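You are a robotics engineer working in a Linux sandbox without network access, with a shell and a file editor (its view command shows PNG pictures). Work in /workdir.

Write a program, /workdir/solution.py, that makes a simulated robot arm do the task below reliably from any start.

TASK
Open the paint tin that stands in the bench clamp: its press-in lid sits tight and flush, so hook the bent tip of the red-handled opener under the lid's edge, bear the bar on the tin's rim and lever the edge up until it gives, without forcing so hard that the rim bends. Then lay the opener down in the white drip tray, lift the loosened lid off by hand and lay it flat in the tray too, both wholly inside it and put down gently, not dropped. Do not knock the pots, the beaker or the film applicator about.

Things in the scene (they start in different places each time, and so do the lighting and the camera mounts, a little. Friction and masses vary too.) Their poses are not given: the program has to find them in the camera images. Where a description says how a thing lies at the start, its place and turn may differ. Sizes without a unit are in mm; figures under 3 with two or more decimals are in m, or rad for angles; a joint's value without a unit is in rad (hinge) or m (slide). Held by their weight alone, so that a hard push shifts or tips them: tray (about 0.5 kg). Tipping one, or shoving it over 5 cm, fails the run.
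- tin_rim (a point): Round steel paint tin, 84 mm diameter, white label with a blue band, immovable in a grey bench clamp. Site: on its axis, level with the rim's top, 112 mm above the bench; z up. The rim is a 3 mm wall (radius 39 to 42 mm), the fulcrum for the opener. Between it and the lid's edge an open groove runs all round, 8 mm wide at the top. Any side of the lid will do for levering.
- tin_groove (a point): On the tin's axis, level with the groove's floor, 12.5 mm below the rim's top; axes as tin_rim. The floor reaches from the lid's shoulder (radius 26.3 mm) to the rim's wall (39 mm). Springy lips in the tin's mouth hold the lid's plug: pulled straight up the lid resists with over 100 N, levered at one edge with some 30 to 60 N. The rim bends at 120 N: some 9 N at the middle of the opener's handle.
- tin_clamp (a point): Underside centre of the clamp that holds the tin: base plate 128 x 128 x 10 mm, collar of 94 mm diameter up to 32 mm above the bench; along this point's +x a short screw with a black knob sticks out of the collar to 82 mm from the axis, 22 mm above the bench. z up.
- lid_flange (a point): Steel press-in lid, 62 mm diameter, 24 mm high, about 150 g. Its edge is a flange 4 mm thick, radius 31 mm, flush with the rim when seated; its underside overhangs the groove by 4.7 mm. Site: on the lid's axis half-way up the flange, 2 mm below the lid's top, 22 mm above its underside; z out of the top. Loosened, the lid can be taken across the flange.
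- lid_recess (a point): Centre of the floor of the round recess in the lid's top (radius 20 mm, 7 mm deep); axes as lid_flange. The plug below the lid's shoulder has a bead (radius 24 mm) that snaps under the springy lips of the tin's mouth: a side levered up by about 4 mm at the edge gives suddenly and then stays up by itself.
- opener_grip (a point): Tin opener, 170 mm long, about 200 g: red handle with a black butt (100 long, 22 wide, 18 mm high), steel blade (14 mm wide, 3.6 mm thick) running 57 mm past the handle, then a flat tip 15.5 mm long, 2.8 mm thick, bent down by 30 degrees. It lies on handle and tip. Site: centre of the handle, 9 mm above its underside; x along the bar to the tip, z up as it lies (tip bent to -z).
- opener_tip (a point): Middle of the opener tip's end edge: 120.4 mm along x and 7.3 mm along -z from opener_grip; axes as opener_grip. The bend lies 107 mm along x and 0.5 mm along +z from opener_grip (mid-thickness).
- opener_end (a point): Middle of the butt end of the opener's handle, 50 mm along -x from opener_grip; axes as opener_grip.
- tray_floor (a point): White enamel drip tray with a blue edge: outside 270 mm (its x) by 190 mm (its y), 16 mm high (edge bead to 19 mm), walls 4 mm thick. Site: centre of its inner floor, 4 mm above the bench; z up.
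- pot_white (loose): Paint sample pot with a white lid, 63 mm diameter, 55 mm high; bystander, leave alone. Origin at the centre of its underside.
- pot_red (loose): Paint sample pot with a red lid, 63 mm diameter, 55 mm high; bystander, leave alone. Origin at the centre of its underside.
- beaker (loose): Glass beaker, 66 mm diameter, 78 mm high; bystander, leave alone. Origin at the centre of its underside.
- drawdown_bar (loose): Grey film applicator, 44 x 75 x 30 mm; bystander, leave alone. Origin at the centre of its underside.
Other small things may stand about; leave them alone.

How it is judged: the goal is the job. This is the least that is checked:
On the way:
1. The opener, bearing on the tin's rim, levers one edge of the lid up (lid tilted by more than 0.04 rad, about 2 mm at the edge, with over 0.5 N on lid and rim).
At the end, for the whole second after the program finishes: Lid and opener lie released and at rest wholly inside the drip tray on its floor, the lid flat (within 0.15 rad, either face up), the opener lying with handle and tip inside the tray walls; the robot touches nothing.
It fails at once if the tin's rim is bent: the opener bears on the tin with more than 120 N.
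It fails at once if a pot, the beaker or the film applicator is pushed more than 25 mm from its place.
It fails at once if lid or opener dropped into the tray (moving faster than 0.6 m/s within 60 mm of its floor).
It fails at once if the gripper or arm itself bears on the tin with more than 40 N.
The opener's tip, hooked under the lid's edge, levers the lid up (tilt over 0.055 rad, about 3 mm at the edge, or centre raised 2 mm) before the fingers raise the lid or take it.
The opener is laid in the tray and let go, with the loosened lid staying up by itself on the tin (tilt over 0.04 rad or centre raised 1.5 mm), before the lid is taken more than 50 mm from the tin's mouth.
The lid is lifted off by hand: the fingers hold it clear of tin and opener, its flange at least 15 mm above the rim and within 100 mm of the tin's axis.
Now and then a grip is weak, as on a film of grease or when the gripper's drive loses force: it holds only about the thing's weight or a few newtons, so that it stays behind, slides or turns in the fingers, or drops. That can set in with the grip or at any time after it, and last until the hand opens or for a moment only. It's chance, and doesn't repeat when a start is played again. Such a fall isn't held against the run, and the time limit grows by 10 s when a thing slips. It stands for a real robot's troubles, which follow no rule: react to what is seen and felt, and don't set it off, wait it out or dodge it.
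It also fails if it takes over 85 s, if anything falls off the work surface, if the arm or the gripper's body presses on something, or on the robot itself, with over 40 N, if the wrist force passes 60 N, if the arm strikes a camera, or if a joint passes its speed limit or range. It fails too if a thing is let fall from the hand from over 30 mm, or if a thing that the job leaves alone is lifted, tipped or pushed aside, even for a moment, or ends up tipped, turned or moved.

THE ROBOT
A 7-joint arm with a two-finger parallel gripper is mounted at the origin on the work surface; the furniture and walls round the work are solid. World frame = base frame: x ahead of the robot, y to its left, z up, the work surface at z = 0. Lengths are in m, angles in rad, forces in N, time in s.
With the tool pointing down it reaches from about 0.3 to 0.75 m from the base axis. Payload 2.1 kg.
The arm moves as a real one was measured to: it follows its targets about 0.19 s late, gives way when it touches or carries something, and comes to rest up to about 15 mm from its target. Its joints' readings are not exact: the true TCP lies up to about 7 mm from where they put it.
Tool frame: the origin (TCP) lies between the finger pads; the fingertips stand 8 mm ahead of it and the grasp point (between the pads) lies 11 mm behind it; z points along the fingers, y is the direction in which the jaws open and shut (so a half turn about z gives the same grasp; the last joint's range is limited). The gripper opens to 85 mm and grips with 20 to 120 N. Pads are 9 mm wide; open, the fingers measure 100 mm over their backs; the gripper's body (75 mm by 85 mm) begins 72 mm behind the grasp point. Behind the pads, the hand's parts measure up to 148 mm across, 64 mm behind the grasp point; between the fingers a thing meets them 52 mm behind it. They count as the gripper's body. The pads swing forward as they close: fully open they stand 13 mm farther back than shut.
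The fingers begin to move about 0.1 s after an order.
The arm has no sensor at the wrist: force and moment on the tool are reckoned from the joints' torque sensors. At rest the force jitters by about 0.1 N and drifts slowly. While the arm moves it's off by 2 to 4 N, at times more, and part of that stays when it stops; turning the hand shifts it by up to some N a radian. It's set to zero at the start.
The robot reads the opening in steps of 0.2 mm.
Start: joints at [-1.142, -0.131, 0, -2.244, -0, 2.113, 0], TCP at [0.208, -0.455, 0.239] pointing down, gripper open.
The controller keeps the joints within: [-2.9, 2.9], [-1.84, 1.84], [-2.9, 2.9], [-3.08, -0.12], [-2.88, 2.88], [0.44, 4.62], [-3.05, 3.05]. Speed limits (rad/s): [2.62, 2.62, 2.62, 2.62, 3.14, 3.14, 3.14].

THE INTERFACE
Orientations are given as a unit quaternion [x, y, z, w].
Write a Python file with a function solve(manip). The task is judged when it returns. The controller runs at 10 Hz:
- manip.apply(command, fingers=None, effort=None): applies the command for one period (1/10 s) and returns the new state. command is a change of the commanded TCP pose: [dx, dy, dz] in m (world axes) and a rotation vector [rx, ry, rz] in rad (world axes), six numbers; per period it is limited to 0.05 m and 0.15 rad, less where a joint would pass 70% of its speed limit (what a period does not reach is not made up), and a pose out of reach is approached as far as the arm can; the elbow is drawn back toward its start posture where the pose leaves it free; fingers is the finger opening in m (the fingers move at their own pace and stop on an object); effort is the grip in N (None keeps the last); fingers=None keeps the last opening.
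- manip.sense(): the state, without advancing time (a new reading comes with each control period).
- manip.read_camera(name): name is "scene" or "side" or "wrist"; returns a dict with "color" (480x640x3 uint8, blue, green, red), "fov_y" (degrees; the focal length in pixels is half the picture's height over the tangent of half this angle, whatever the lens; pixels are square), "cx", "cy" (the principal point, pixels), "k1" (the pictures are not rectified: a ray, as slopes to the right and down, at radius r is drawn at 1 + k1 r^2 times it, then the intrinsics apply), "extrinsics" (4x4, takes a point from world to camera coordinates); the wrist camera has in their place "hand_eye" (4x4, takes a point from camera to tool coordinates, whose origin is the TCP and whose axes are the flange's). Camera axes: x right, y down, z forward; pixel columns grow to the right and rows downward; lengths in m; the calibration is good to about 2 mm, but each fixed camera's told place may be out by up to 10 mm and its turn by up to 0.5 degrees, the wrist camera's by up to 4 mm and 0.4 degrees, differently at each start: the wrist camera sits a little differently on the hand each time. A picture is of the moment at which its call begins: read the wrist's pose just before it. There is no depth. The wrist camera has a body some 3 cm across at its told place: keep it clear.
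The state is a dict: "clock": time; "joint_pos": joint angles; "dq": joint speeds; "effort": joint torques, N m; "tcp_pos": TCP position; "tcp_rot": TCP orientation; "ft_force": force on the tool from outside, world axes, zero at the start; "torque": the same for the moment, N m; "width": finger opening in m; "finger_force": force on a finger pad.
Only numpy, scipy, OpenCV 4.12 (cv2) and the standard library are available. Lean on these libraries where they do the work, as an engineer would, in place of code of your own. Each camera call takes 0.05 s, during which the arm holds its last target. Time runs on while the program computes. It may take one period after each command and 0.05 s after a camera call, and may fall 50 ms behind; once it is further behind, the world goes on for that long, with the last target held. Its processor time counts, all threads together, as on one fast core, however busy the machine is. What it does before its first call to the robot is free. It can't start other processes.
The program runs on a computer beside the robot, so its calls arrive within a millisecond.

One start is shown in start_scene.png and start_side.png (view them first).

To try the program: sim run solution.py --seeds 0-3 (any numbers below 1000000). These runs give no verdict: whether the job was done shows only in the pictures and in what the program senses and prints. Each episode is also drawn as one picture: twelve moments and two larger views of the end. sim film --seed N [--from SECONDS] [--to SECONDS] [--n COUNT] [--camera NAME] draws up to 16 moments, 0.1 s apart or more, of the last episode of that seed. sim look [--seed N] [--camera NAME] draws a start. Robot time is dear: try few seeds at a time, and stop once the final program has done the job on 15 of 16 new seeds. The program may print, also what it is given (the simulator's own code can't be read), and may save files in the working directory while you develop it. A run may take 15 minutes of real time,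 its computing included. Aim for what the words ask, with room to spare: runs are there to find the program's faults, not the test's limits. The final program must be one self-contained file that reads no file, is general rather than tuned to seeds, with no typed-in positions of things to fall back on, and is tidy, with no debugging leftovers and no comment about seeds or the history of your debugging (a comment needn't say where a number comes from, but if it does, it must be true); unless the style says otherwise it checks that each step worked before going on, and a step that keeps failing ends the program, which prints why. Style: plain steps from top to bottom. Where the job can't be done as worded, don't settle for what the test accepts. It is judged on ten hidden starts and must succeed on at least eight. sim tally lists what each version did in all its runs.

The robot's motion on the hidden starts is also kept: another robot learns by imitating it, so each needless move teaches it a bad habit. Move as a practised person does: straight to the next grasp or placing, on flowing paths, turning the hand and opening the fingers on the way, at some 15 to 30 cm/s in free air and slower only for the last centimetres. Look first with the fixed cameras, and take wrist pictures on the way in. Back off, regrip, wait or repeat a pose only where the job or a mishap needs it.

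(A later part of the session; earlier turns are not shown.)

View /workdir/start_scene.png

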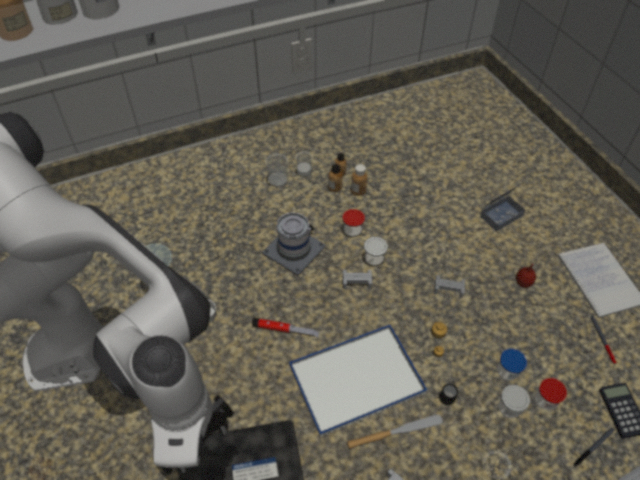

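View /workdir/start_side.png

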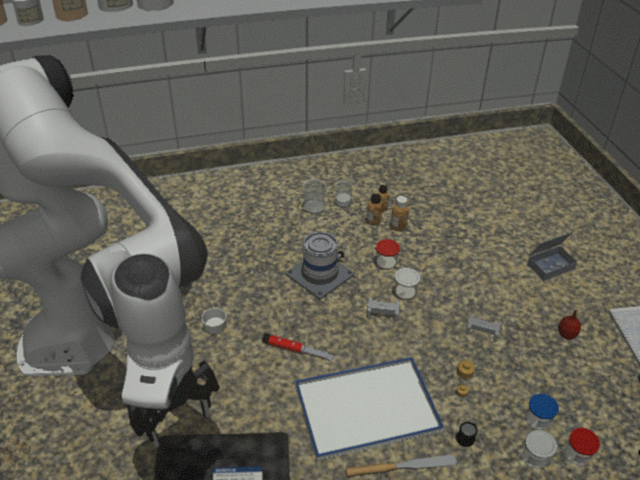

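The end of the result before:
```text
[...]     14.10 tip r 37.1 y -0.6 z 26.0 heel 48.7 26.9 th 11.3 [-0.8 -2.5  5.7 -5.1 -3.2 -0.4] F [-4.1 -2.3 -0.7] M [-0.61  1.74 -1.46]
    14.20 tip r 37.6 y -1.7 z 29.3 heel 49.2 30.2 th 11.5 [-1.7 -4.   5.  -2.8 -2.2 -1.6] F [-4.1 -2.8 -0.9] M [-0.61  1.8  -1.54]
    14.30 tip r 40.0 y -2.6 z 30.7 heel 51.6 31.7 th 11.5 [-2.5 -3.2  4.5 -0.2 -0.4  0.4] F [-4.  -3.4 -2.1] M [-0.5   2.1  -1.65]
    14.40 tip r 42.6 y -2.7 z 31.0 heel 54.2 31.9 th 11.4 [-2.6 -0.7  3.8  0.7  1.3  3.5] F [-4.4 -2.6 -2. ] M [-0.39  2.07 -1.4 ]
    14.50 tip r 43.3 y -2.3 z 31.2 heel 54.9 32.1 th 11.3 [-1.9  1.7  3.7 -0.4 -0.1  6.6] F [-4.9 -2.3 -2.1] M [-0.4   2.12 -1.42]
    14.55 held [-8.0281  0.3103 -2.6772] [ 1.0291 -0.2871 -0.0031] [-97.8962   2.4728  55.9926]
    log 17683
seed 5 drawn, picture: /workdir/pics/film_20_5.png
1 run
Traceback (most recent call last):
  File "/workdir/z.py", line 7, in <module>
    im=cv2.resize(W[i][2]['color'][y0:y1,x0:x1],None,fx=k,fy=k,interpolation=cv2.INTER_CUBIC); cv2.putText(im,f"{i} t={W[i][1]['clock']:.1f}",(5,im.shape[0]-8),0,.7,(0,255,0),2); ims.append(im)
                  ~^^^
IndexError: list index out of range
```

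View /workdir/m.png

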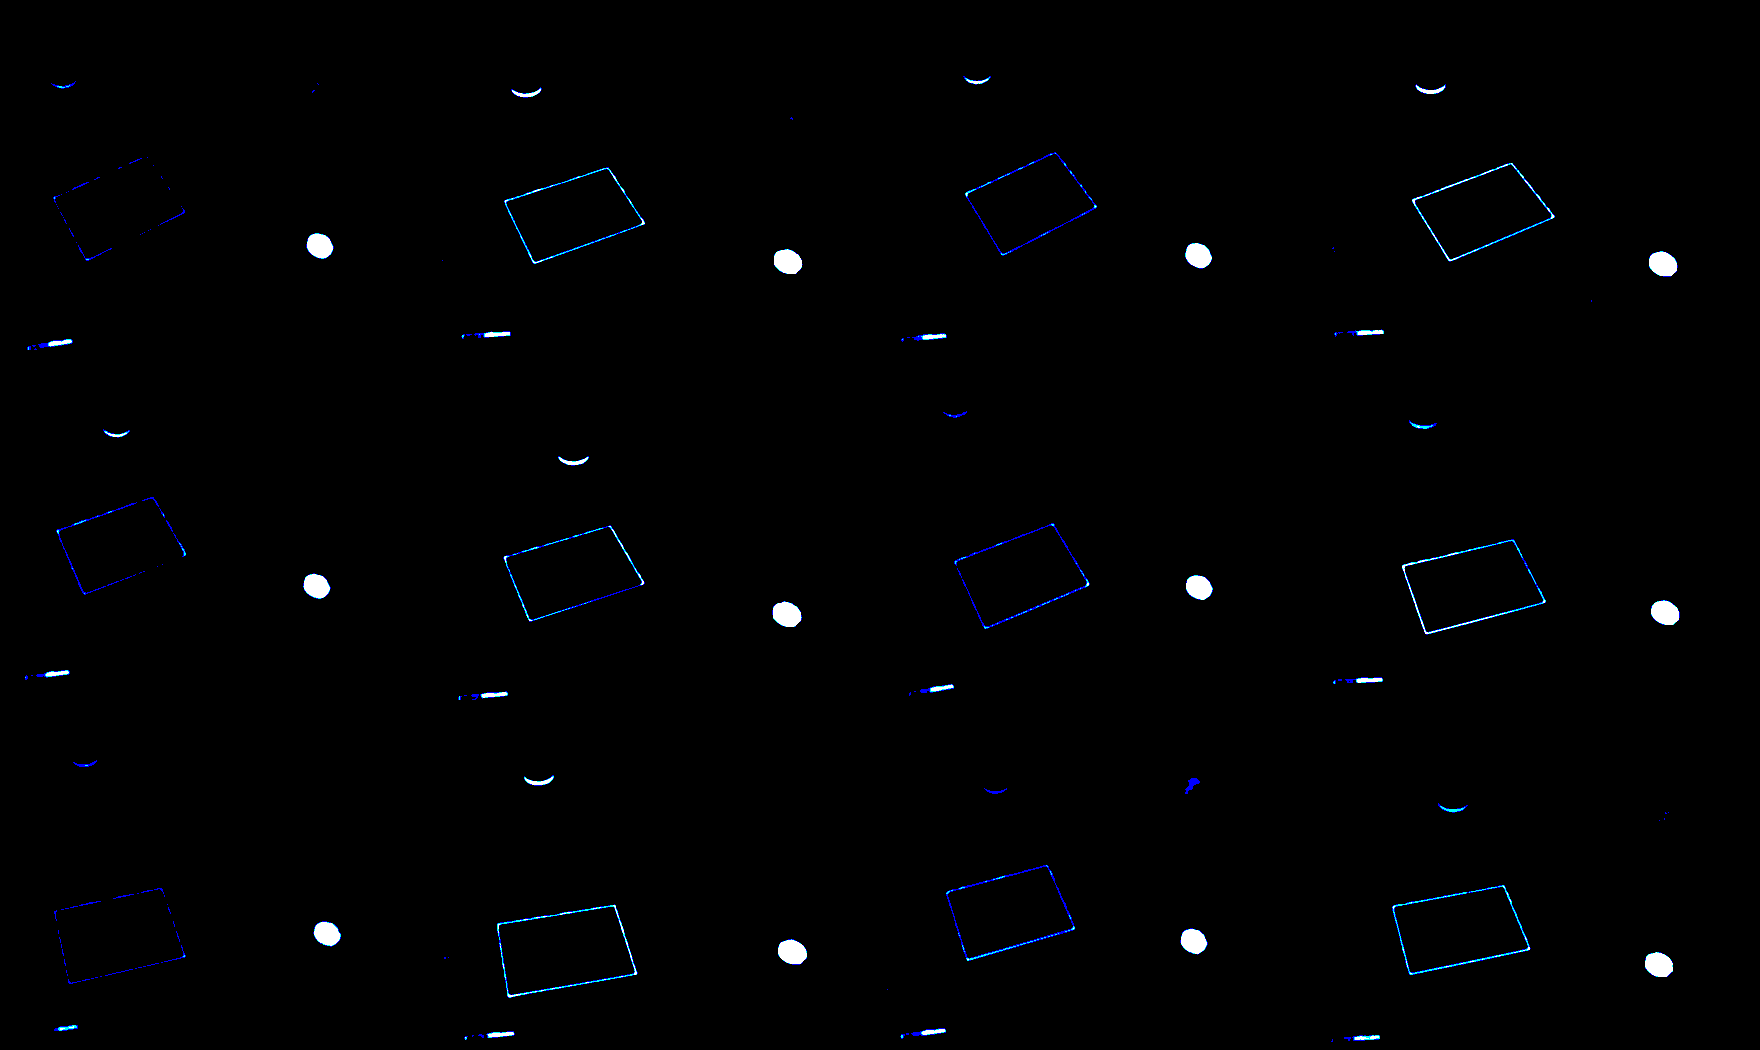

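```bash
cd /workdir; python3 z.py 17683 220,420,0,200,2 $(seq 4 18)
```

View /workdir/m.png

```text
Traceback (most recent call last):
  File "/workdir/z.py", line 7, in <module>
    im=cv2.resize(W[i][2]['color'][y0:y1,x0:x1],None,fx=k,fy=k,interpolation=cv2.INTER_CUBIC); cv2.putText(im,f"{i} t={W[i][1]['clock']:.1f}",(5,im.shape[0]-8),0,.7,(0,255,0),2); ims.append(im)
                  ~^^^
IndexError: list index out of range
```

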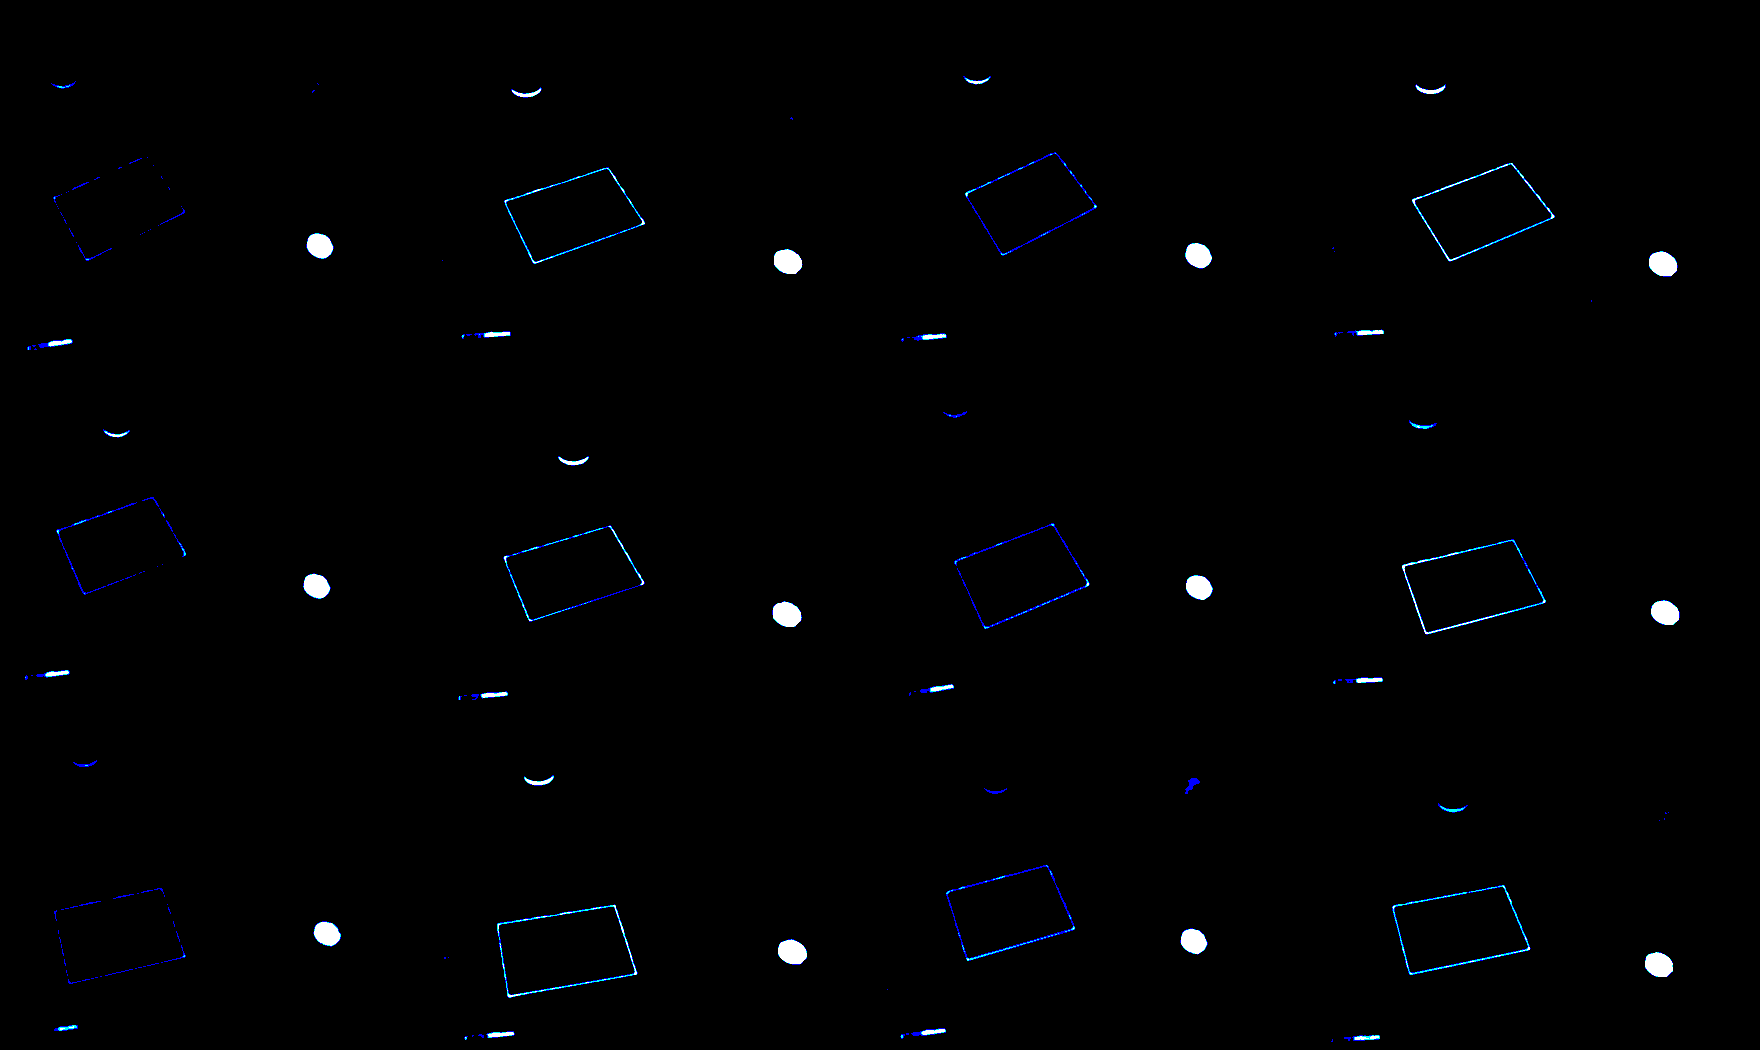

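```bash
cd /workdir; sed -i 's/^for i in map(int,sys.argv\[3:\]):/for i in [i for i in map(int,sys.argv[3:]) if i<len(W)]:/' z.py; python3 z.py 17683 220,420,0,200,2 $(seq 3 18)
```

View /workdir/m.png

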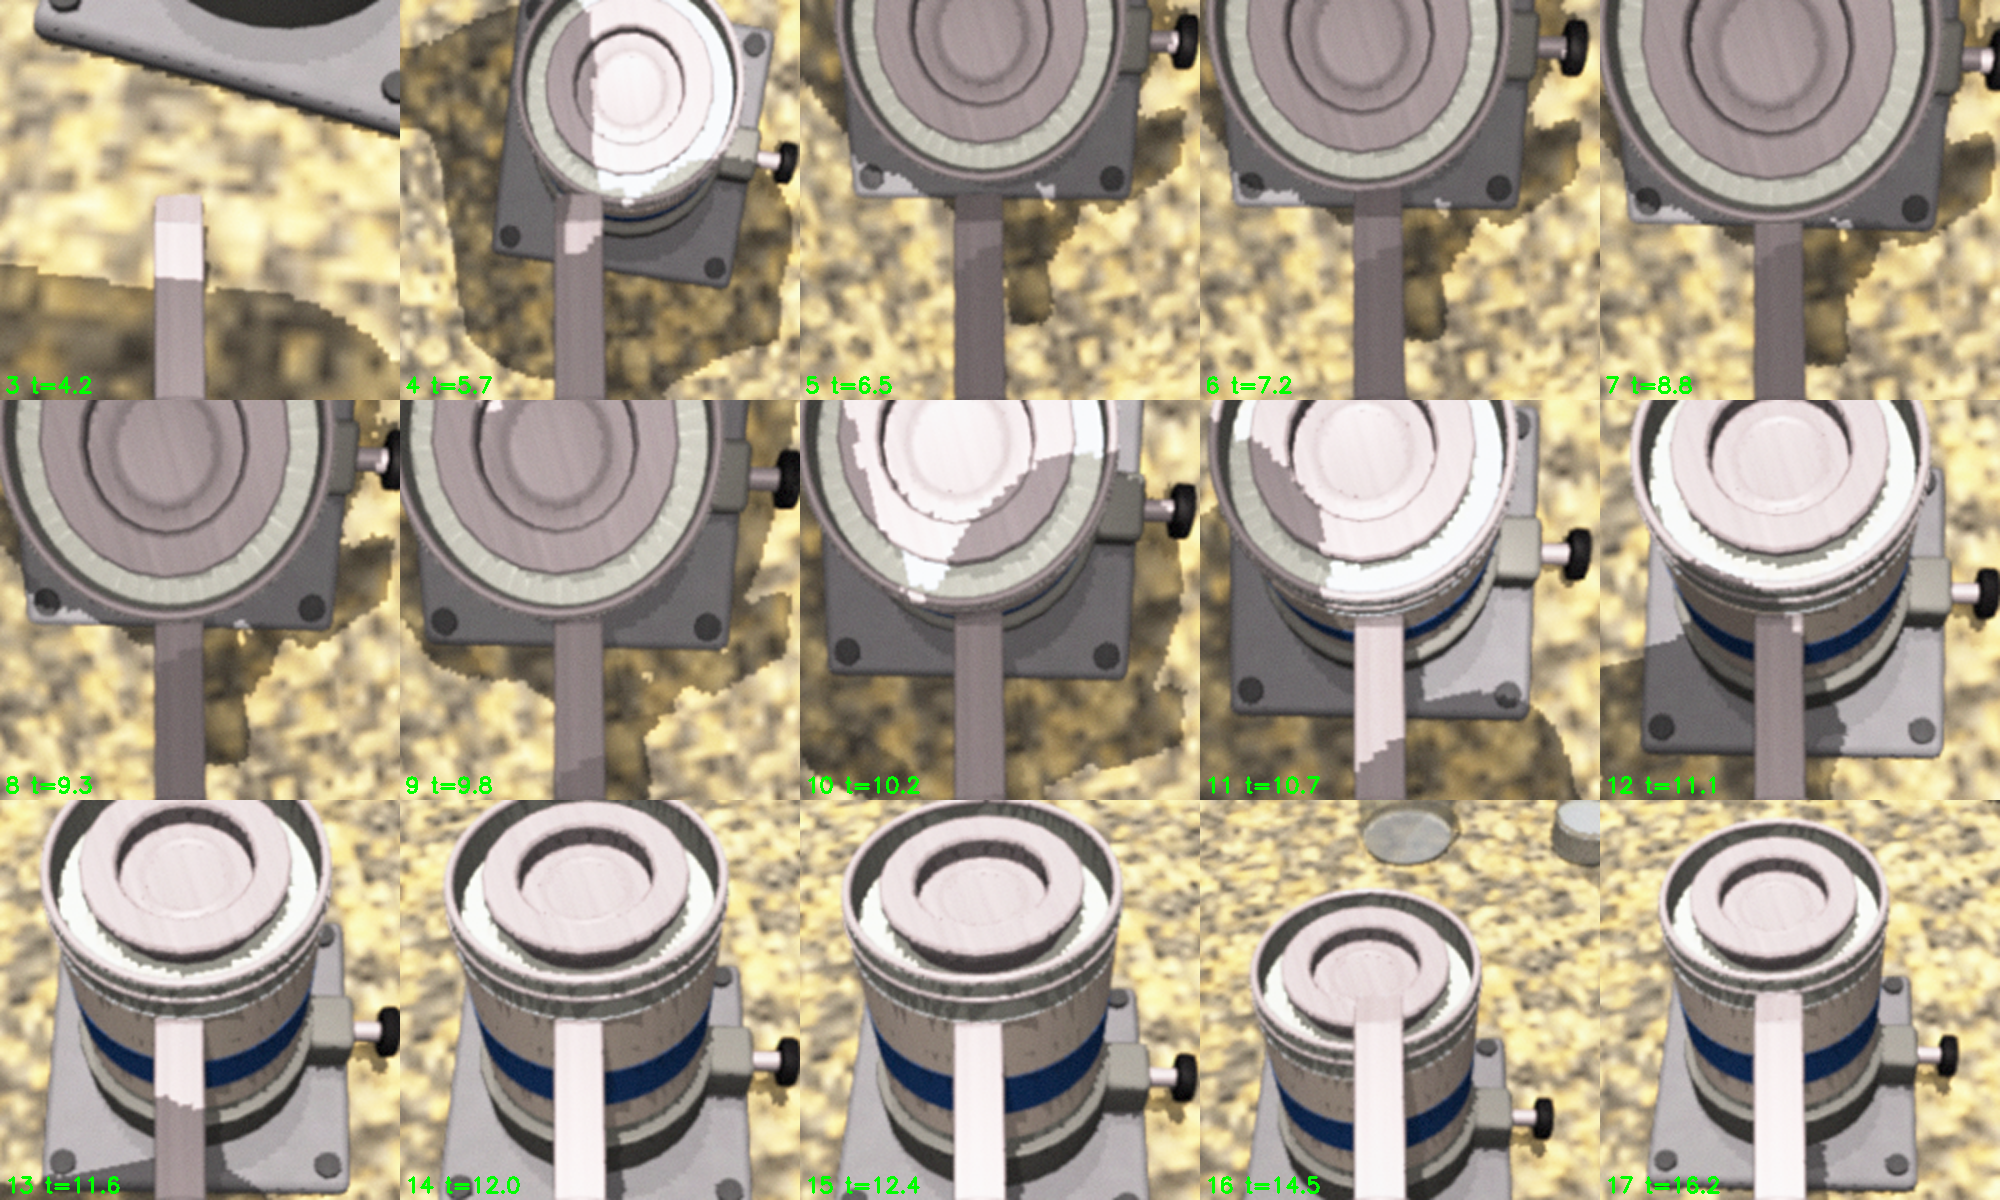

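```bash
cd /workdir; cp d/run_17683.pkl d/run_a.pkl; cat > ident.py <<'E'
from lib import *
exec(open('off.py').read())
log,pics=load('a');s0=pics[0][1]
P=(s0['tcp_pos'].copy(),Rot.from_quat(s0['tcp_rot']).as_matrix());Q=[];QD=[];T=[];DQ=[]
def fk(q):
    M=np.eye(4)
    for (a,d,tw),t in zip(LINKS,q):
        ca,sa,c,s=np.cos(rad(tw)),np.sin(rad(tw)),np.cos(t),np.sin(t)
        M=M@[[c,-s,0,a],[s*ca,c*ca,-sa,-d*sa],[s*sa,c*sa,ca,d*ca],[0,0,0,1]]
    return M[:3,3]+.29043*M[:3,2],M[:3,:3]
for c,_,_,s in log:
    P=(P[0]+c[:3],Rot.from_rotvec(c[3:]).as_matrix()@P[1]);q=s['joint_pos']+.18*s['dq']
    for i in range(4): x=fk(q);q=q+np.linalg.pinv(jacobian(q,x[0]))@twist(P,x)
    QD.append(q);Q.append(s['joint_pos']);T.append(s['clock']);DQ.append(s['dq'])
Q,QD,T,DQ=map(np.array,(Q,QD,T,DQ))
def simj(j,p,i0,i1):
    m,D,d,b,dl,tf=p; dt=.005
    ts=np.arange(T[i0],T[i1]+dt,dt)
    # targets step at the start of each period, delayed
    kt=np.c_[T-.1-.005,T-.1+.005].ravel()+dl; kv=np.c_[np.r_[QD[0,j],QD[:-1,j]],QD[:,j]].ravel()
    u=np.interp(ts,kt,kv);q,v,f=Q[i0,j],DQ[i0,j],u[0]-tf*DQ[i0,j];o=[]
    for x in u:
        o.append(q);f+=(x-f)*dt/(tf+dt)
        z=m*v+dt*(f-q+b);z=np.sign(z)*max(abs(z)-dt*d,0);v=z/(m+dt*D);q+=v*dt
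    return np.interp(T[i0:i1],ts,o)-Q[i0:i1,j]
if __name__=='__main__':
  for j in range(7):
    f=lambda p:np.r_[simj(j,np.r_[p[:3],p[3],p[5:]],0,34),simj(j,np.r_[p[:3],p[4],p[5:]],44,72),simj(j,np.r_[p[:3],p[4],p[5:]],135,len(T)-1)]
    r=least_squares(f,[.004,.1,DEAD_BAND[j],0,0,.03,.04],bounds=([0,0,0,-1,-1,0,0],1),x_scale=[.001,.01,.002,.002,.002,.01,.01],diff_step=1e-3)
    print(j,'m D d b0 b1 delay tf',r.x*1000,np.std(r.fun)*1000)
  for i in range(55,85): print('%.2f'%T[i],(QD-Q)[i]*1000,DQ[i]*1000)
E
python3 ident.py
```

```text
0 m D d b0 b1 delay tf [ 11.34 147.66   0.     2.81  -2.78  80.58   0.  ] 2.780201835930291
1 m D d b0 b1 delay tf [  4.05 110.7   12.34   9.44  14.18  93.18  96.72] 5.803433037215306
2 m D d b0 b1 delay tf [ 20.55 193.36   0.    -6.23   2.06   0.    12.49] 2.678650294085255
3 m D d b0 b1 delay tf [ 55.19 289.51  13.05 -10.43  -0.34   0.     0.  ] 7.340356184157143
4 m D d b0 b1 delay tf [  0.   116.78  18.44  -1.71   3.01  74.22  42.47] 2.065157322655979
5 m D d b0 b1 delay tf [ 34.05 280.81   6.79  -0.75  -4.67   0.     0.04] 6.254886440025608
6 m D d b0 b1 delay tf [  4.91 125.38  16.33   3.9   -9.45 100.84   9.6 ] 2.3535189887564734
5.95 [  53.84   57.7    15.67   77.04 -129.34 -101.22  180.12] [ 281.72   84.27   83.33   73.57 -650.15 -401.73  927.36]
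6.05 [ 53.34  66.38  -0.75  84.51 -97.63 -80.2  132.71] [ 316.72  175.53   27.18  172.5  -494.17 -389.02  748.37]
6.15 [ 32.13  54.79 -12.6   63.92 -65.12 -13.52  79.1 ] [ 255.17  209.73    3.13  196.5  -325.62 -203.36  509.02]
6.25 [ 13.51  38.91 -20.99  44.15 -43.12   8.41  40.68] [ 143.73  186.73  -43.43  143.84 -162.14   -5.79  259.53]
6.35 [ 11.27  23.83 -32.98  30.14 -30.71   5.52  19.5 ] [  87.96  132.29 -140.8    90.79  -61.66   -0.73   64.48]
6.45 [ 12.25  11.87 -29.18  14.98 -24.87  21.69 -19.75] [  46.28   76.96 -182.62   35.08  -21.36    1.61    1.57]
6.55 [ 23.96   3.39 -12.26   5.84 -22.25  27.43 -17.66] [  38.1    49.56 -147.65    0.26   -7.68   75.56 -101.5 ]
6.70 [ 31.98  -2.56  -1.58 -10.71 -24.09  21.7   26.55] [116.63  23.29 -40.71   0.17  -0.69  34.2   -0.18]
6.80 [ 30.6   -1.33 -14.04 -16.68 -25.96  27.55  35.87] [180.96  32.84 -38.04 -10.4   -0.89   4.35  21.65]
6.90 [ 17.33  -3.36 -32.47 -20.3  -27.05  38.21  30.18] [174.19  30.77 -86.71 -34.28   1.95  11.34  93.16]
7.00 [  4.86 -10.46 -41.73 -18.86 -27.38  44.9    9.35] [  89.9    23.74 -157.99  -55.82   -1.26   74.62   37.01]
7.10 [  2.67 -16.21 -31.17 -11.92 -25.25  40.37 -20.3 ] [   1.34   12.94 -181.33  -30.16    4.18  185.36   -0.99]
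7.20 [ 14.07 -15.94 -15.14 -10.   -24.05  23.38 -18.52] [   0.93  -14.96 -143.61   -0.97   -5.09  101.19 -109.54]
7.35 [ 30.26  -5.06   5.83 -17.59 -22.59  -0.88  25.13] [ 60.13   0.62 -41.27  -5.67  -0.38   1.49  -4.58]
7.45 [ 33.25  -2.45  -1.64 -16.16 -21.56   8.69  35.35] [158.52  14.52  -0.35 -57.8   -1.62   0.82   0.68]
7.55 [ 27.58  -2.27 -13.82  -8.86 -13.95  16.49  30.58] [ 155.48    9.61  -77.3   -82.7  -114.6     2.27  103.42]
7.65 [ 10.61  -2.51 -19.99   7.64  18.37  24.63  19.87] [ 86.59  19.52 -97.55 -25.29  -0.53   1.67  36.15]
7.75 [  2.69  -0.27 -13.59  14.2   28.3   29.81  -4.02] [ 28.83   1.71 -91.94  -2.43   1.46  79.17  17.86]
7.85 [  7.94   3.71  -6.06  12.18  26.89  25.78 -13.89] [ 21.16  -0.73 -82.04   0.81  28.51 108.04  -0.35]
7.95 [16.63  8.66  0.57  8.91 22.37 18.21 -9.22] [ 57.01  10.85 -54.18   0.09   9.83  57.2   -0.09]
8.05 [21.57 11.61 -3.26  4.37 18.17 13.49 -3.21] [105.92  34.98 -53.16  -1.03  -6.79  -2.57   3.28]
8.15 [19.75 14.13 -6.74 -0.97 18.23 22.56  2.32] [ 76.29  14.54 -87.94   2.5   -0.55   2.11  -1.12]
8.25 [18.52 16.65 -4.5  -5.54 20.38 31.42  5.36] [ 64.76  23.89 -82.95   0.81  -0.83   1.61  -0.44]
8.35 [19.12 18.14 -0.88 -8.71 22.47 37.86  6.91] [ 63.06  18.64 -70.38   0.51  -0.96  -0.16  -0.34]
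8.45 [ 17.44  19.18   3.05 -10.63  23.78  41.49   6.94] [ 68.74  35.01 -31.22 -17.45  17.03  54.15  -2.88]
8.55 [16.53 12.52 -2.83 -9.72 24.48 38.98  8.73] [107.26 116.48 -30.86 -38.17  -1.57  37.64   0.25]
8.65 [  8.38  -5.56 -12.54  -3.37  26.81  34.75   9.04] [ 86.07  92.54 -82.72  -6.79 -59.42 -29.35  19.1 ]
8.75 [  1.82 -25.8   -9.41   4.76  28.06  28.63   6.09] [ 20.04  -5.83 -65.11   1.67  36.7  107.2    1.11]
8.85 [  8.85 -28.23  -3.39   3.93  26.22   9.75  -0.27] [ 21.99  -5.75 -71.86  27.93   9.67  79.63   2.18]
9.00 [  7.93 -26.43   3.5  -13.23  30.77 -16.57 -17.66] [ 35.15 -31.78 -29.32  -2.85  -0.68  -3.42   1.48]
```

```bash
cd /workdir; cat > plant.py <<'E'
from lib import *
exec(open('off.py').read())
MASS=[4.97,.647,3.23,3.59,1.23,1.67,.736,1.1]
COM=[[.004,.002,-.05],[-.003,-.029,.003],[.028,.039,-.067],[-.053,.104,.027],[-.012,.041,-.038],[.06,-.014,-.011],[.011,-.004,.062],[0,0,.17]]
INE=[.02,.015,.028,.025,.025,.004,.008,.003]
def frames(q):
    M=np.eye(4);o=[]
    for (a,d,tw),t in zip(LINKS,q):
        ca,sa,c,s=np.cos(rad(tw)),np.sin(rad(tw)),np.cos(t),np.sin(t)
        M=M@[[c,-s,0,a],[s*ca,c*ca,-sa,-d*sa],[s*sa,c*sa,ca,d*ca],[0,0,0,1]];o.append(M)
    return np.array(o)
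def jac(F,p): return np.vstack([np.cross(F[:,:3,2],p-F[:,:3,3]).T,F[:,:3,2].T])
def fk(q):
    F=frames(q);M=F[-1];p=M[:3,3]+.29043*M[:3,2];return (p,M[:3,:3]),jac(F,p)
def dyn(q):
    F=frames(q);M=np.zeros((7,7))
    for i in range(8):
        k=min(i,6);J=jac(F,F[k,:3,3]+F[k,:3,:3]@COM[i]);J[:,k+1:]=0
        M+=MASS[i]*J[:3].T@J[:3]+INE[i]*J[3:].T@J[3:]
    return M,jac(F,F[6,:3,3]+.107*F[6,:3,2]),jac(F,F[6,:3,3]+.29*F[6,:3,2])
def ik(q,P,q0,k):
    for it in range(3):
        x,J=fk(q);Ji=np.linalg.pinv(J);q=q+Ji@twist(P,x)+(it==0)*(np.eye(7)-Ji@J)@(k*(q0-q))
    return q
KQ=np.array([40,30,50,25,35,25,10.]);DQ_=np.array([4,6,5,5,3,2,1.])
def mats(d,p):
    M,J,Jt=d
    K=np.diag(KQ*p[0])+J.T@np.diag([400*p[1]]*3+[15*p[2]]*3)@J
    D=np.diag(DQ_*p[3])+J.T@np.diag([37*p[4]]*3+[2*p[5]]*3)@J
    return M+np.eye(7)*p[6],K,D,Jt
dt=.01
def advance(q,v,us,m,f,load):
    M,K,D,Jt=m;A=M+dt*D+dt*dt*K/2;ext=Jt[2]*-load
    for u in us:
        b=M@v+dt*(K@(u-q)+ext);w=v
        for it in range(4):
            c=f*dt/np.sqrt(w*w+1e-7 if it else w*w+1e-5);w=np.linalg.solve(A+np.diag(c),b)
        v=w;q=q+v*dt
    return q,v
if __name__=='__main__':
    log,pics=load('a');s0=pics[0][1]
    P=(s0['tcp_pos'].copy(),Rot.from_quat(s0['tcp_rot']).as_matrix());q0=s0['joint_pos'];Ps=[]
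    for c,*_ in log: P=(P[0]+c[:3],Rot.from_rotvec(c[3:]).as_matrix()@P[1]);Ps.append(P)
    Q=np.array([l[3]['joint_pos'] for l in log]);V=np.array([l[3]['dq'] for l in log]);T=np.array([l[3]['clock'] for l in log])
    Ds=[dyn(q) for q in Q];cache={}
    def res(p):
        key=tuple(p[16:19])
        if key not in cache:
            q=q0;o=[]
            for P in Ps: q=ik(q,P,q0,np.array([p[17],p[18],p[16],p[18],p[18],p[18],p[17]]));o.append(q)
            cache[key]=np.array(o)
        QD=cache[key];kt=np.c_[T-.1,T-.1+p[15]].ravel()+p[14];kv=np.stack([np.vstack([q0,QD[:-1]]),QD],1).reshape(-1,7);R=[]
        for i0,i1,ld in((0,34,0),(44,72,2),(135,len(T)-1,2)):
            q,v=Q[i0],V[i0]
            for i in range(i0,i1):
                ts=np.arange(T[i]+dt/2,T[i+1],dt);us=np.array([np.interp(ts,kt,kv[:,j]) for j in range(7)]).T
                q,v=advance(q,v,us,mats(Ds[i],p),p[7:14],ld);e=q-Q[i+1];R.append(np.r_[Ds[i][2]@e*[1,1,1,.3,.3,.3],.02*e])
        return np.array(R).ravel()*1000
    p0=np.r_[1,1,1,1,1,1,.1,1,1,1,1,.8,.5,.4,.04,.08,.07,.001,.001]
    r=least_squares(res,p0,diff_step=2e-2,x_scale=np.maximum(np.abs(p0),.02),bounds=(np.r_[[0]*15,.005,0,-1,-1],np.r_[[50]*15,.1,1,1,1]),max_nfev=25)
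    np.set_printoptions(precision=3);print(r.x,r.fun.reshape(-1,13).std(0),res(p0).reshape(-1,13).std(0));np.save('d/p.npy',r.x)
E
time OMP_NUM_THREADS=1 python3 plant.py
```

```text
[ 0.624  0.647  0.387  1.04   0.894  0.428  0.088  0.475  0.494  0.302  0.416  0.669  0.361  0.193  0.055  0.05   0.064 -0.006  0.079] [0.792 1.909 1.321 0.95  0.716 0.439 0.253 0.066 0.258 0.06  0.059 0.08  0.06 ] [4.598 4.293 3.425 5.466 1.964 2.517 0.729 0.28  0.806 0.152 0.405 0.199 0.432]

real	0m9.568s
user	0m9.441s
sys	0m0.045s
```

```bash
cd /workdir; cat > tune.py <<'E'
from plant import *
import lib
from multiprocessing import Pool
P0=np.load('d/p.npy')
class Fake:
    def __init__(s,rng):
        s.p=P0.copy();s.p[7:14]*=rng.uniform(.75,1.3,7);s.p[:6]*=rng.uniform(.9,1.1,6)
        s.q0=np.array([-1.142,-.131,0,-2.244,0,2.113,0]);s.q=s.q0.copy();s.qd=s.q.copy();s.v=np.zeros(7);s.P=fk(s.q)[0];s.t=0;s.load=0;s.kt=[-1];s.kv=[s.q];s.rng=rng;s.tr=[]
    def sense(s):
        x=fk(s.q)[0];return dict(clock=s.t,joint_pos=s.q,dq=s.v+s.rng.normal(0,.002,7),tcp_pos=x[0],tcp_rot=Rot.from_matrix(x[1]).as_quat())
    def adv(s,T):
        ts=np.arange(s.t+dt/2,s.t+T,dt);kv=np.array(s.kv[-6:]);us=np.array([np.interp(ts,s.kt[-6:],kv[:,j]) for j in range(7)]).T
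        s.q,s.v=advance(s.q,s.v,us,mats(dyn(s.q),s.p),s.p[7:14],s.load);s.t+=T
    def apply(s,c,**k):
        p=s.p;s.P=(s.P[0]+c[:3],Rot.from_rotvec(c[3:]).as_matrix()@s.P[1]);old=s.qd
        s.qd=ik(s.qd,s.P,s.q0,np.array([p[17],p[18],p[16],p[18],p[18],p[18],p[17]]))
        s.kt+=[s.t+p[14],s.t+p[14]+p[15]];s.kv+=[old,s.qd];s.adv(.1);s.tr.append(c);return s.sense()
FR=np.array([.48,.49,.35,.42,.6,.36,.2])
class A2(Arm):
    def tick(self):
        G=self.G
        self.state = s = self.manip.sense(); t = s["clock"]
        p,R=self.tcp
        J = jacobian(s["joint_pos"], p); inverse = np.linalg.pinv(J)
        F = jacobian(s["joint_pos"], p-.183*R[:,2])
        K = np.diag(.62*KQ)+F.T@np.diag([260]*3+[6]*3)@F
        D = np.diag(DQ_)+F.T@np.diag([33]*3+[.9]*3)@F
        target = self.pose(t + 0.1)
        lag=LAG
        self.error = twist(self.pose(t - lag), self.tcp)
        v=inverse@twist(self.pose(t+.05+G['lead']),self.pose(t-.05+G['lead']))/.1
        vnow=inverse@twist(self.pose(t-lag+.05),self.pose(t-lag-.05))/.1
        e=inverse@self.error
        ep=e+G['td']*(vnow-inverse@J@s['dq'])
        want=v+G['ke']*ep
        sl=np.tanh(want/G['eps'])
        w=G['mix']
        self.slide=(1-w)*self.slide+w*sl
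        fr=FR*G['fc']*np.array([G['f13'],1,G['f13'],1,1,1,1])
        tau=fr*self.slide+J[2]*self.load
        self.bias=np.clip(self.bias+G['ki']*np.clip(ep,-G['cl'],G['cl']),-.04,.04)
        offset=J@(self.bias+G['kp']*ep+np.linalg.solve(K,tau+G['ff']*(D@v))-G['ff']*G['tl']*v)
        command = twist((target[0] + offset[:3], Rot.from_rotvec(offset[3:]).as_matrix() @ target[1]), self.sent)
        command /= max(1, np.linalg.norm(command[:3]) / 0.049, np.linalg.norm(command[3:]) / 0.149)
        self.sent = self.sent[0] + command[:3], Rot.from_rotvec(command[3:]).as_matrix() @ self.sent[1]
        self.state = self.manip.apply(command)
def episode(a):
    G,seed=a;rng=np.random.default_rng(seed);m=Fake(rng);arm=A2(m);arm.G=G;arm.slide=np.zeros(7);arm.load=0
    c=np.r_[rng.uniform(.45,.6),rng.uniform(-.07,.05),.011];h=arm.reachable(rng.uniform(.3,2.6),c);n=lambda s:rng.normal(0,s,3)
    def err(pt):
        p,R=arm.tcp;x=arm.pose(m.t-LAG);return (x[0]+x[1]@pt-p-R@pt)*1000
    arm.move(2.3,c+.08*UP+n(.008),h,-LEAN);arm.run(.55);m.adv(.05);arm.move(1.3,c+n(.001));arm.run(.75);m.adv(.05);arm.move(.5,c);arm.run(-.1)
    E=[err(np.zeros(3))];arm.wait(.4);m.load=2*rng.uniform(.85,1.15);arm.load=2
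    tip=np.array([-.098,0,.055]);h=rad(rng.uniform(50,90));tin=np.r_[rng.uniform(.55,.68),rng.uniform(.1,.28),.112];u=along(h)
    f=lambda r,z:tin-r*u+z*UP-hand_rot(h,rad(17))@tip
    g=f(.035,.03)+n(.008);arm.move(1.1,np.r_[arm.goal[:2],g[2]]);arm.move(1.6,g,h,rad(17),delay=.5);arm.run(.6);m.adv(.05)
    arm.move(.9,f(.035,.012)+n(.0015));arm.run(.3);m.adv(.05);arm.move(.6,f(.035,.004));arm.run(0);m.adv(.05)
    k=len(m.tr);arm.move(1.2,f(.032,-.013))
    while arm.left()>0: arm.tick();E.append(err(tip))
    return np.array(E),np.abs(np.diff(np.array(m.tr)[k-10:,:3],axis=0)).mean()*1000
def cost(G,pool,N=8,s0=0):
    r=pool.map(episode,[(G,s) for s in range(s0,s0+N)]);g=np.sqrt(np.mean([e[0]**2 for e,_ in r]));t=np.sqrt(np.mean([np.mean(e[1:]**2) for e,_ in r]));j=np.mean([x for _,x in r])
    return t+.4*g+.15*j,g,t,j,max(np.abs(e[1:]).max() for e,_ in r)
if __name__=='__main__':
    G=dict(lead=.05,td=.1,ke=2.,eps=.01,mix=.8,fc=.8,f13=.5,ki=.15,cl=.01,kp=.5,ff=1.,tl=.17)
    pool=Pool(4);best=cost(G,pool);print(best);rng=np.random.default_rng(0);t0=time.time()
    while time.time()-t0<420:
        H={k:v*np.exp(rng.normal(0,.3)*(rng.random()<.35)) for k,v in G.items()};H['mix']=min(H['mix'],1);H['fc']=min(H['fc'],1.);H['ff']=1
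        c=cost(H,pool)
        if c[0]<best[0]: best,G=c,H;print(np.round(c,2),{k:round(v,3) for k,v in G.items()},flush=True)
    print(cost(G,pool,16,100))
E
OMP_NUM_THREADS=1 OPENBLAS_NUM_THREADS=1 python3 tune.py
```

```text
(1.7025598060094373, 1.6999439755238137, 0.8308802386604306, 1.2780131809298745, 2.5103525872186423)
[1.66 1.84 0.77 1.01 1.96] {'lead': 0.052, 'td': 0.121, 'ke': 2.0, 'eps': 0.01, 'mix': 0.8, 'fc': 0.664, 'f13': 0.249, 'ki': 0.103, 'cl': 0.01, 'kp': 0.5, 'ff': 1, 'tl': 0.17}
[1.55 1.6  0.68 1.52 2.51] {'lead': 0.052, 'td': 0.121, 'ke': 2.0, 'eps': 0.01, 'mix': 0.8, 'fc': 0.708, 'f13': 0.249, 'ki': 0.103, 'cl': 0.007, 'kp': 0.749, 'ff': 1, 'tl': 0.17}
[1.49 1.5  0.68 1.4  3.38] {'lead': 0.052, 'td': 0.081, 'ke': 2.0, 'eps': 0.01, 'mix': 0.8, 'fc': 0.708, 'f13': 0.127, 'ki': 0.087, 'cl': 0.007, 'kp': 0.922, 'ff': 1, 'tl': 0.17}
[1.47 1.45 0.69 1.37 3.43] {'lead': 0.052, 'td': 0.081, 'ke': 2.0, 'eps': 0.01, 'mix': 0.8, 'fc': 0.708, 'f13': 0.127, 'ki': 0.075, 'cl': 0.006, 'kp': 0.922, 'ff': 1, 'tl': 0.17}
[1.45 1.42 0.66 1.52 3.56] {'lead': 0.052, 'td': 0.081, 'ke': 2.584, 'eps': 0.01, 'mix': 0.8, 'fc': 0.708, 'f13': 0.127, 'ki': 0.075, 'cl': 0.006, 'kp': 0.922, 'ff': 1, 'tl': 0.17}
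[1.43 1.42 0.65 1.38 3.25] {'lead': 0.051, 'td': 0.081, 'ke': 2.584, 'eps': 0.01, 'mix': 0.714, 'fc': 0.708, 'f13': 0.104, 'ki': 0.075, 'cl': 0.005, 'kp': 0.922, 'ff': 1, 'tl': 0.17}
[1.42 1.41 0.65 1.37 3.27] {'lead': 0.051, 'td': 0.081, 'ke': 2.584, 'eps': 0.01, 'mix': 0.714, 'fc': 0.708, 'f13': 0.104, 'ki': 0.075, 'cl': 0.005, 'kp': 0.922, 'ff': 1, 'tl': 0.17}
[1.41 1.36 0.62 1.62 3.46] {'lead': 0.051, 'td': 0.081, 'ke': 2.961, 'eps': 0.01, 'mix': 0.714, 'fc': 0.808, 'f13': 0.084, 'ki': 0.075, 'cl': 0.005, 'kp': 0.922, 'ff': 1, 'tl': 0.17}
[1.28 1.09 0.61 1.55 3.21] {'lead': 0.051, 'td': 0.081, 'ke': 3.074, 'eps': 0.01, 'mix': 0.714, 'fc': 0.808, 'f13': 0.084, 'ki': 0.047, 'cl': 0.003, 'kp': 0.922, 'ff': 1, 'tl': 0.17}
[1.24 1.11 0.58 1.4  2.42] {'lead': 0.062, 'td': 0.068, 'ke': 3.074, 'eps': 0.01, 'mix': 0.714, 'fc': 0.808, 'f13': 0.056, 'ki': 0.047, 'cl': 0.003, 'kp': 0.922, 'ff': 1, 'tl': 0.17}
[1.21 1.08 0.58 1.38 2.19] {'lead': 0.062, 'td': 0.068, 'ke': 3.074, 'eps': 0.01, 'mix': 0.701, 'fc': 0.808, 'f13': 0.056, 'ki': 0.035, 'cl': 0.004, 'kp': 0.922, 'ff': 1, 'tl': 0.17}
[1.19 0.98 0.59 1.45 2.06] {'lead': 0.062, 'td': 0.068, 'ke': 3.251, 'eps': 0.007, 'mix': 0.685, 'fc': 0.793, 'f13': 0.056, 'ki': 0.026, 'cl': 0.004, 'kp': 0.922, 'ff': 1, 'tl': 0.17}
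[1.18 0.95 0.58 1.42 1.8 ] {'lead': 0.089, 'td': 0.068, 'ke': 3.251, 'eps': 0.007, 'mix': 0.685, 'fc': 0.793, 'f13': 0.056, 'ki': 0.026, 'cl': 0.004, 'kp': 0.909, 'ff': 1, 'tl': 0.17}
[1.16 0.9  0.59 1.38 1.64] {'lead': 0.089, 'td': 0.07, 'ke': 3.251, 'eps': 0.006, 'mix': 0.685, 'fc': 0.793, 'f13': 0.056, 'ki': 0.031, 'cl': 0.004, 'kp': 0.815, 'ff': 1, 'tl': 0.157}
[1.15 0.88 0.57 1.5  1.67] {'lead': 0.085, 'td': 0.07, 'ke': 3.251, 'eps': 0.006, 'mix': 0.685, 'fc': 0.858, 'f13': 0.056, 'ki': 0.031, 'cl': 0.004, 'kp': 0.806, 'ff': 1, 'tl': 0.157}
[1.15 0.89 0.56 1.51 1.61] {'lead': 0.085, 'td': 0.07, 'ke': 3.251, 'eps': 0.006, 'mix': 0.685, 'fc': 0.858, 'f13': 0.056, 'ki': 0.041, 'cl': 0.004, 'kp': 0.806, 'ff': 1, 'tl': 0.157}
[1.14 0.98 0.53 1.39 1.58] {'lead': 0.094, 'td': 0.07, 'ke': 3.251, 'eps': 0.006, 'mix': 0.64, 'fc': 0.858, 'f13': 0.056, 'ki': 0.041, 'cl': 0.004, 'kp': 0.806, 'ff': 1, 'tl': 0.166}
[1.12 1.03 0.52 1.23 1.64] {'lead': 0.094, 'td': 0.07, 'ke': 3.959, 'eps': 0.006, 'mix': 0.61, 'fc': 0.858, 'f13': 0.062, 'ki': 0.043, 'cl': 0.003, 'kp': 0.669, 'ff': 1, 'tl': 0.166}
[1.11 0.99 0.53 1.2  1.48] {'lead': 0.094, 'td': 0.07, 'ke': 3.575, 'eps': 0.006, 'mix': 0.61, 'fc': 0.858, 'f13': 0.062, 'ki': 0.052, 'cl': 0.002, 'kp': 0.669, 'ff': 1, 'tl': 0.166}
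[1.09 0.95 0.54 1.14 1.57] {'lead': 0.096, 'td': 0.087, 'ke': 3.575, 'eps': 0.006, 'mix': 0.525, 'fc': 0.858, 'f13': 0.062, 'ki': 0.052, 'cl': 0.002, 'kp': 0.678, 'ff': 1, 'tl': 0.166}
[1.09 0.92 0.54 1.23 1.78] {'lead': 0.096, 'td': 0.087, 'ke': 3.575, 'eps': 0.006, 'mix': 0.525, 'fc': 0.858, 'f13': 0.062, 'ki': 0.052, 'cl': 0.002, 'kp': 0.744, 'ff': 1, 'tl': 0.166}
[1.08 0.95 0.53 1.08 1.56] {'lead': 0.083, 'td': 0.087, 'ke': 3.575, 'eps': 0.006, 'mix': 0.494, 'fc': 0.858, 'f13': 0.062, 'ki': 0.052, 'cl': 0.002, 'kp': 0.708, 'ff': 1, 'tl': 0.166}
[1.07 0.96 0.51 1.18 1.47] {'lead': 0.083, 'td': 0.087, 'ke': 6.219, 'eps': 0.006, 'mix': 0.494, 'fc': 0.858, 'f13': 0.062, 'ki': 0.052, 'cl': 0.002, 'kp': 0.708, 'ff': 1, 'tl': 0.166}
[1.03 0.91 0.48 1.22 1.36] {'lead': 0.083, 'td': 0.087, 'ke': 6.219, 'eps': 0.006, 'mix': 0.419, 'fc': 1.0, 'f13': 0.062, 'ki': 0.052, 'cl': 0.002, 'kp': 0.708, 'ff': 1, 'tl': 0.166}
[1.   0.89 0.5  1.   1.43] {'lead': 0.083, 'td': 0.087, 'ke': 6.219, 'eps': 0.006, 'mix': 0.336, 'fc': 1.0, 'f13': 0.062, 'ki': 0.048, 'cl': 0.002, 'kp': 0.708, 'ff': 1, 'tl': 0.166}
[1.   0.89 0.5  0.99 1.43] {'lead': 0.083, 'td': 0.087, 'ke': 6.219, 'eps': 0.007, 'mix': 0.336, 'fc': 1.0, 'f13': 0.062, 'ki': 0.048, 'cl': 0.002, 'kp': 0.708, 'ff': 1, 'tl': 0.166}
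[0.97 0.82 0.5  0.94 1.46] {'lead': 0.098, 'td': 0.087, 'ke': 5.635, 'eps': 0.008, 'mix': 0.336, 'fc': 1.0, 'f13': 0.062, 'ki': 0.049, 'cl': 0.001, 'kp': 0.708, 'ff': 1, 'tl': 0.166}
[0.97 0.82 0.5  0.94 1.46] {'lead': 0.103, 'td': 0.087, 'ke': 5.635, 'eps': 0.008, 'mix': 0.336, 'fc': 1.0, 'f13': 0.062, 'ki': 0.049, 'cl': 0.001, 'kp': 0.708, 'ff': 1, 'tl': 0.166}
[0.97 0.81 0.51 0.88 1.78] {'lead': 0.103, 'td': 0.08, 'ke': 5.635, 'eps': 0.008, 'mix': 0.336, 'fc': 1.0, 'f13': 0.062, 'ki': 0.069, 'cl': 0.001, 'kp': 0.708, 'ff': 1, 'tl': 0.166}
[0.94 0.68 0.51 1.07 1.56] {'lead': 0.09, 'td': 0.08, 'ke': 6.601, 'eps': 0.005, 'mix': 0.336, 'fc': 1.0, 'f13': 0.062, 'ki': 0.069, 'cl': 0.001, 'kp': 0.842, 'ff': 1, 'tl': 0.152}
[0.94 0.68 0.51 1.08 1.56] {'lead': 0.09, 'td': 0.08, 'ke': 5.868, 'eps': 0.005, 'mix': 0.336, 'fc': 1.0, 'f13': 0.062, 'ki': 0.073, 'cl': 0.001, 'kp': 0.842, 'ff': 1, 'tl': 0.152}
[0.93 0.68 0.5  1.04 1.63] {'lead': 0.132, 'td': 0.08, 'ke': 5.868, 'eps': 0.005, 'mix': 0.336, 'fc': 1.0, 'f13': 0.053, 'ki': 0.07, 'cl': 0.001, 'kp': 0.842, 'ff': 1, 'tl': 0.152}
[0.93 0.68 0.5  1.04 1.61] {'lead': 0.132, 'td': 0.08, 'ke': 5.868, 'eps': 0.005, 'mix': 0.336, 'fc': 1.0, 'f13': 0.038, 'ki': 0.07, 'cl': 0.001, 'kp': 0.842, 'ff': 1, 'tl': 0.152}
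[0.93 0.68 0.5  1.05 1.61] {'lead': 0.132, 'td': 0.08, 'ke': 5.868, 'eps': 0.005, 'mix': 0.34, 'fc': 1.0, 'f13': 0.027, 'ki': 0.07, 'cl': 0.001, 'kp': 0.842, 'ff': 1, 'tl': 0.152}
[0.93 0.68 0.5  1.05 1.61] {'lead': 0.132, 'td': 0.081, 'ke': 5.868, 'eps': 0.005, 'mix': 0.34, 'fc': 1.0, 'f13': 0.023, 'ki': 0.07, 'cl': 0.001, 'kp': 0.842, 'ff': 1, 'tl': 0.152}
[0.92 0.69 0.49 1.06 1.51] {'lead': 0.132, 'td': 0.081, 'ke': 5.868, 'eps': 0.005, 'mix': 0.34, 'fc': 1.0, 'f13': 0.023, 'ki': 0.07, 'cl': 0.001, 'kp': 0.842, 'ff': 1, 'tl': 0.155}
[0.92 0.69 0.49 1.06 1.5 ] {'lead': 0.132, 'td': 0.081, 'ke': 5.868, 'eps': 0.005, 'mix': 0.34, 'fc': 1.0, 'f13': 0.02, 'ki': 0.07, 'cl': 0.001, 'kp': 0.842, 'ff': 1, 'tl': 0.155}
[0.92 0.69 0.48 1.07 1.45] {'lead': 0.132, 'td': 0.081, 'ke': 5.868, 'eps': 0.005, 'mix': 0.34, 'fc': 1.0, 'f13': 0.019, 'ki': 0.097, 'cl': 0.001, 'kp': 0.842, 'ff': 1, 'tl': 0.155}
(1.014171081542642, 0.8176791207846431, 0.5280523214348222, 1.060314078626416, 2.048017315245565)
```

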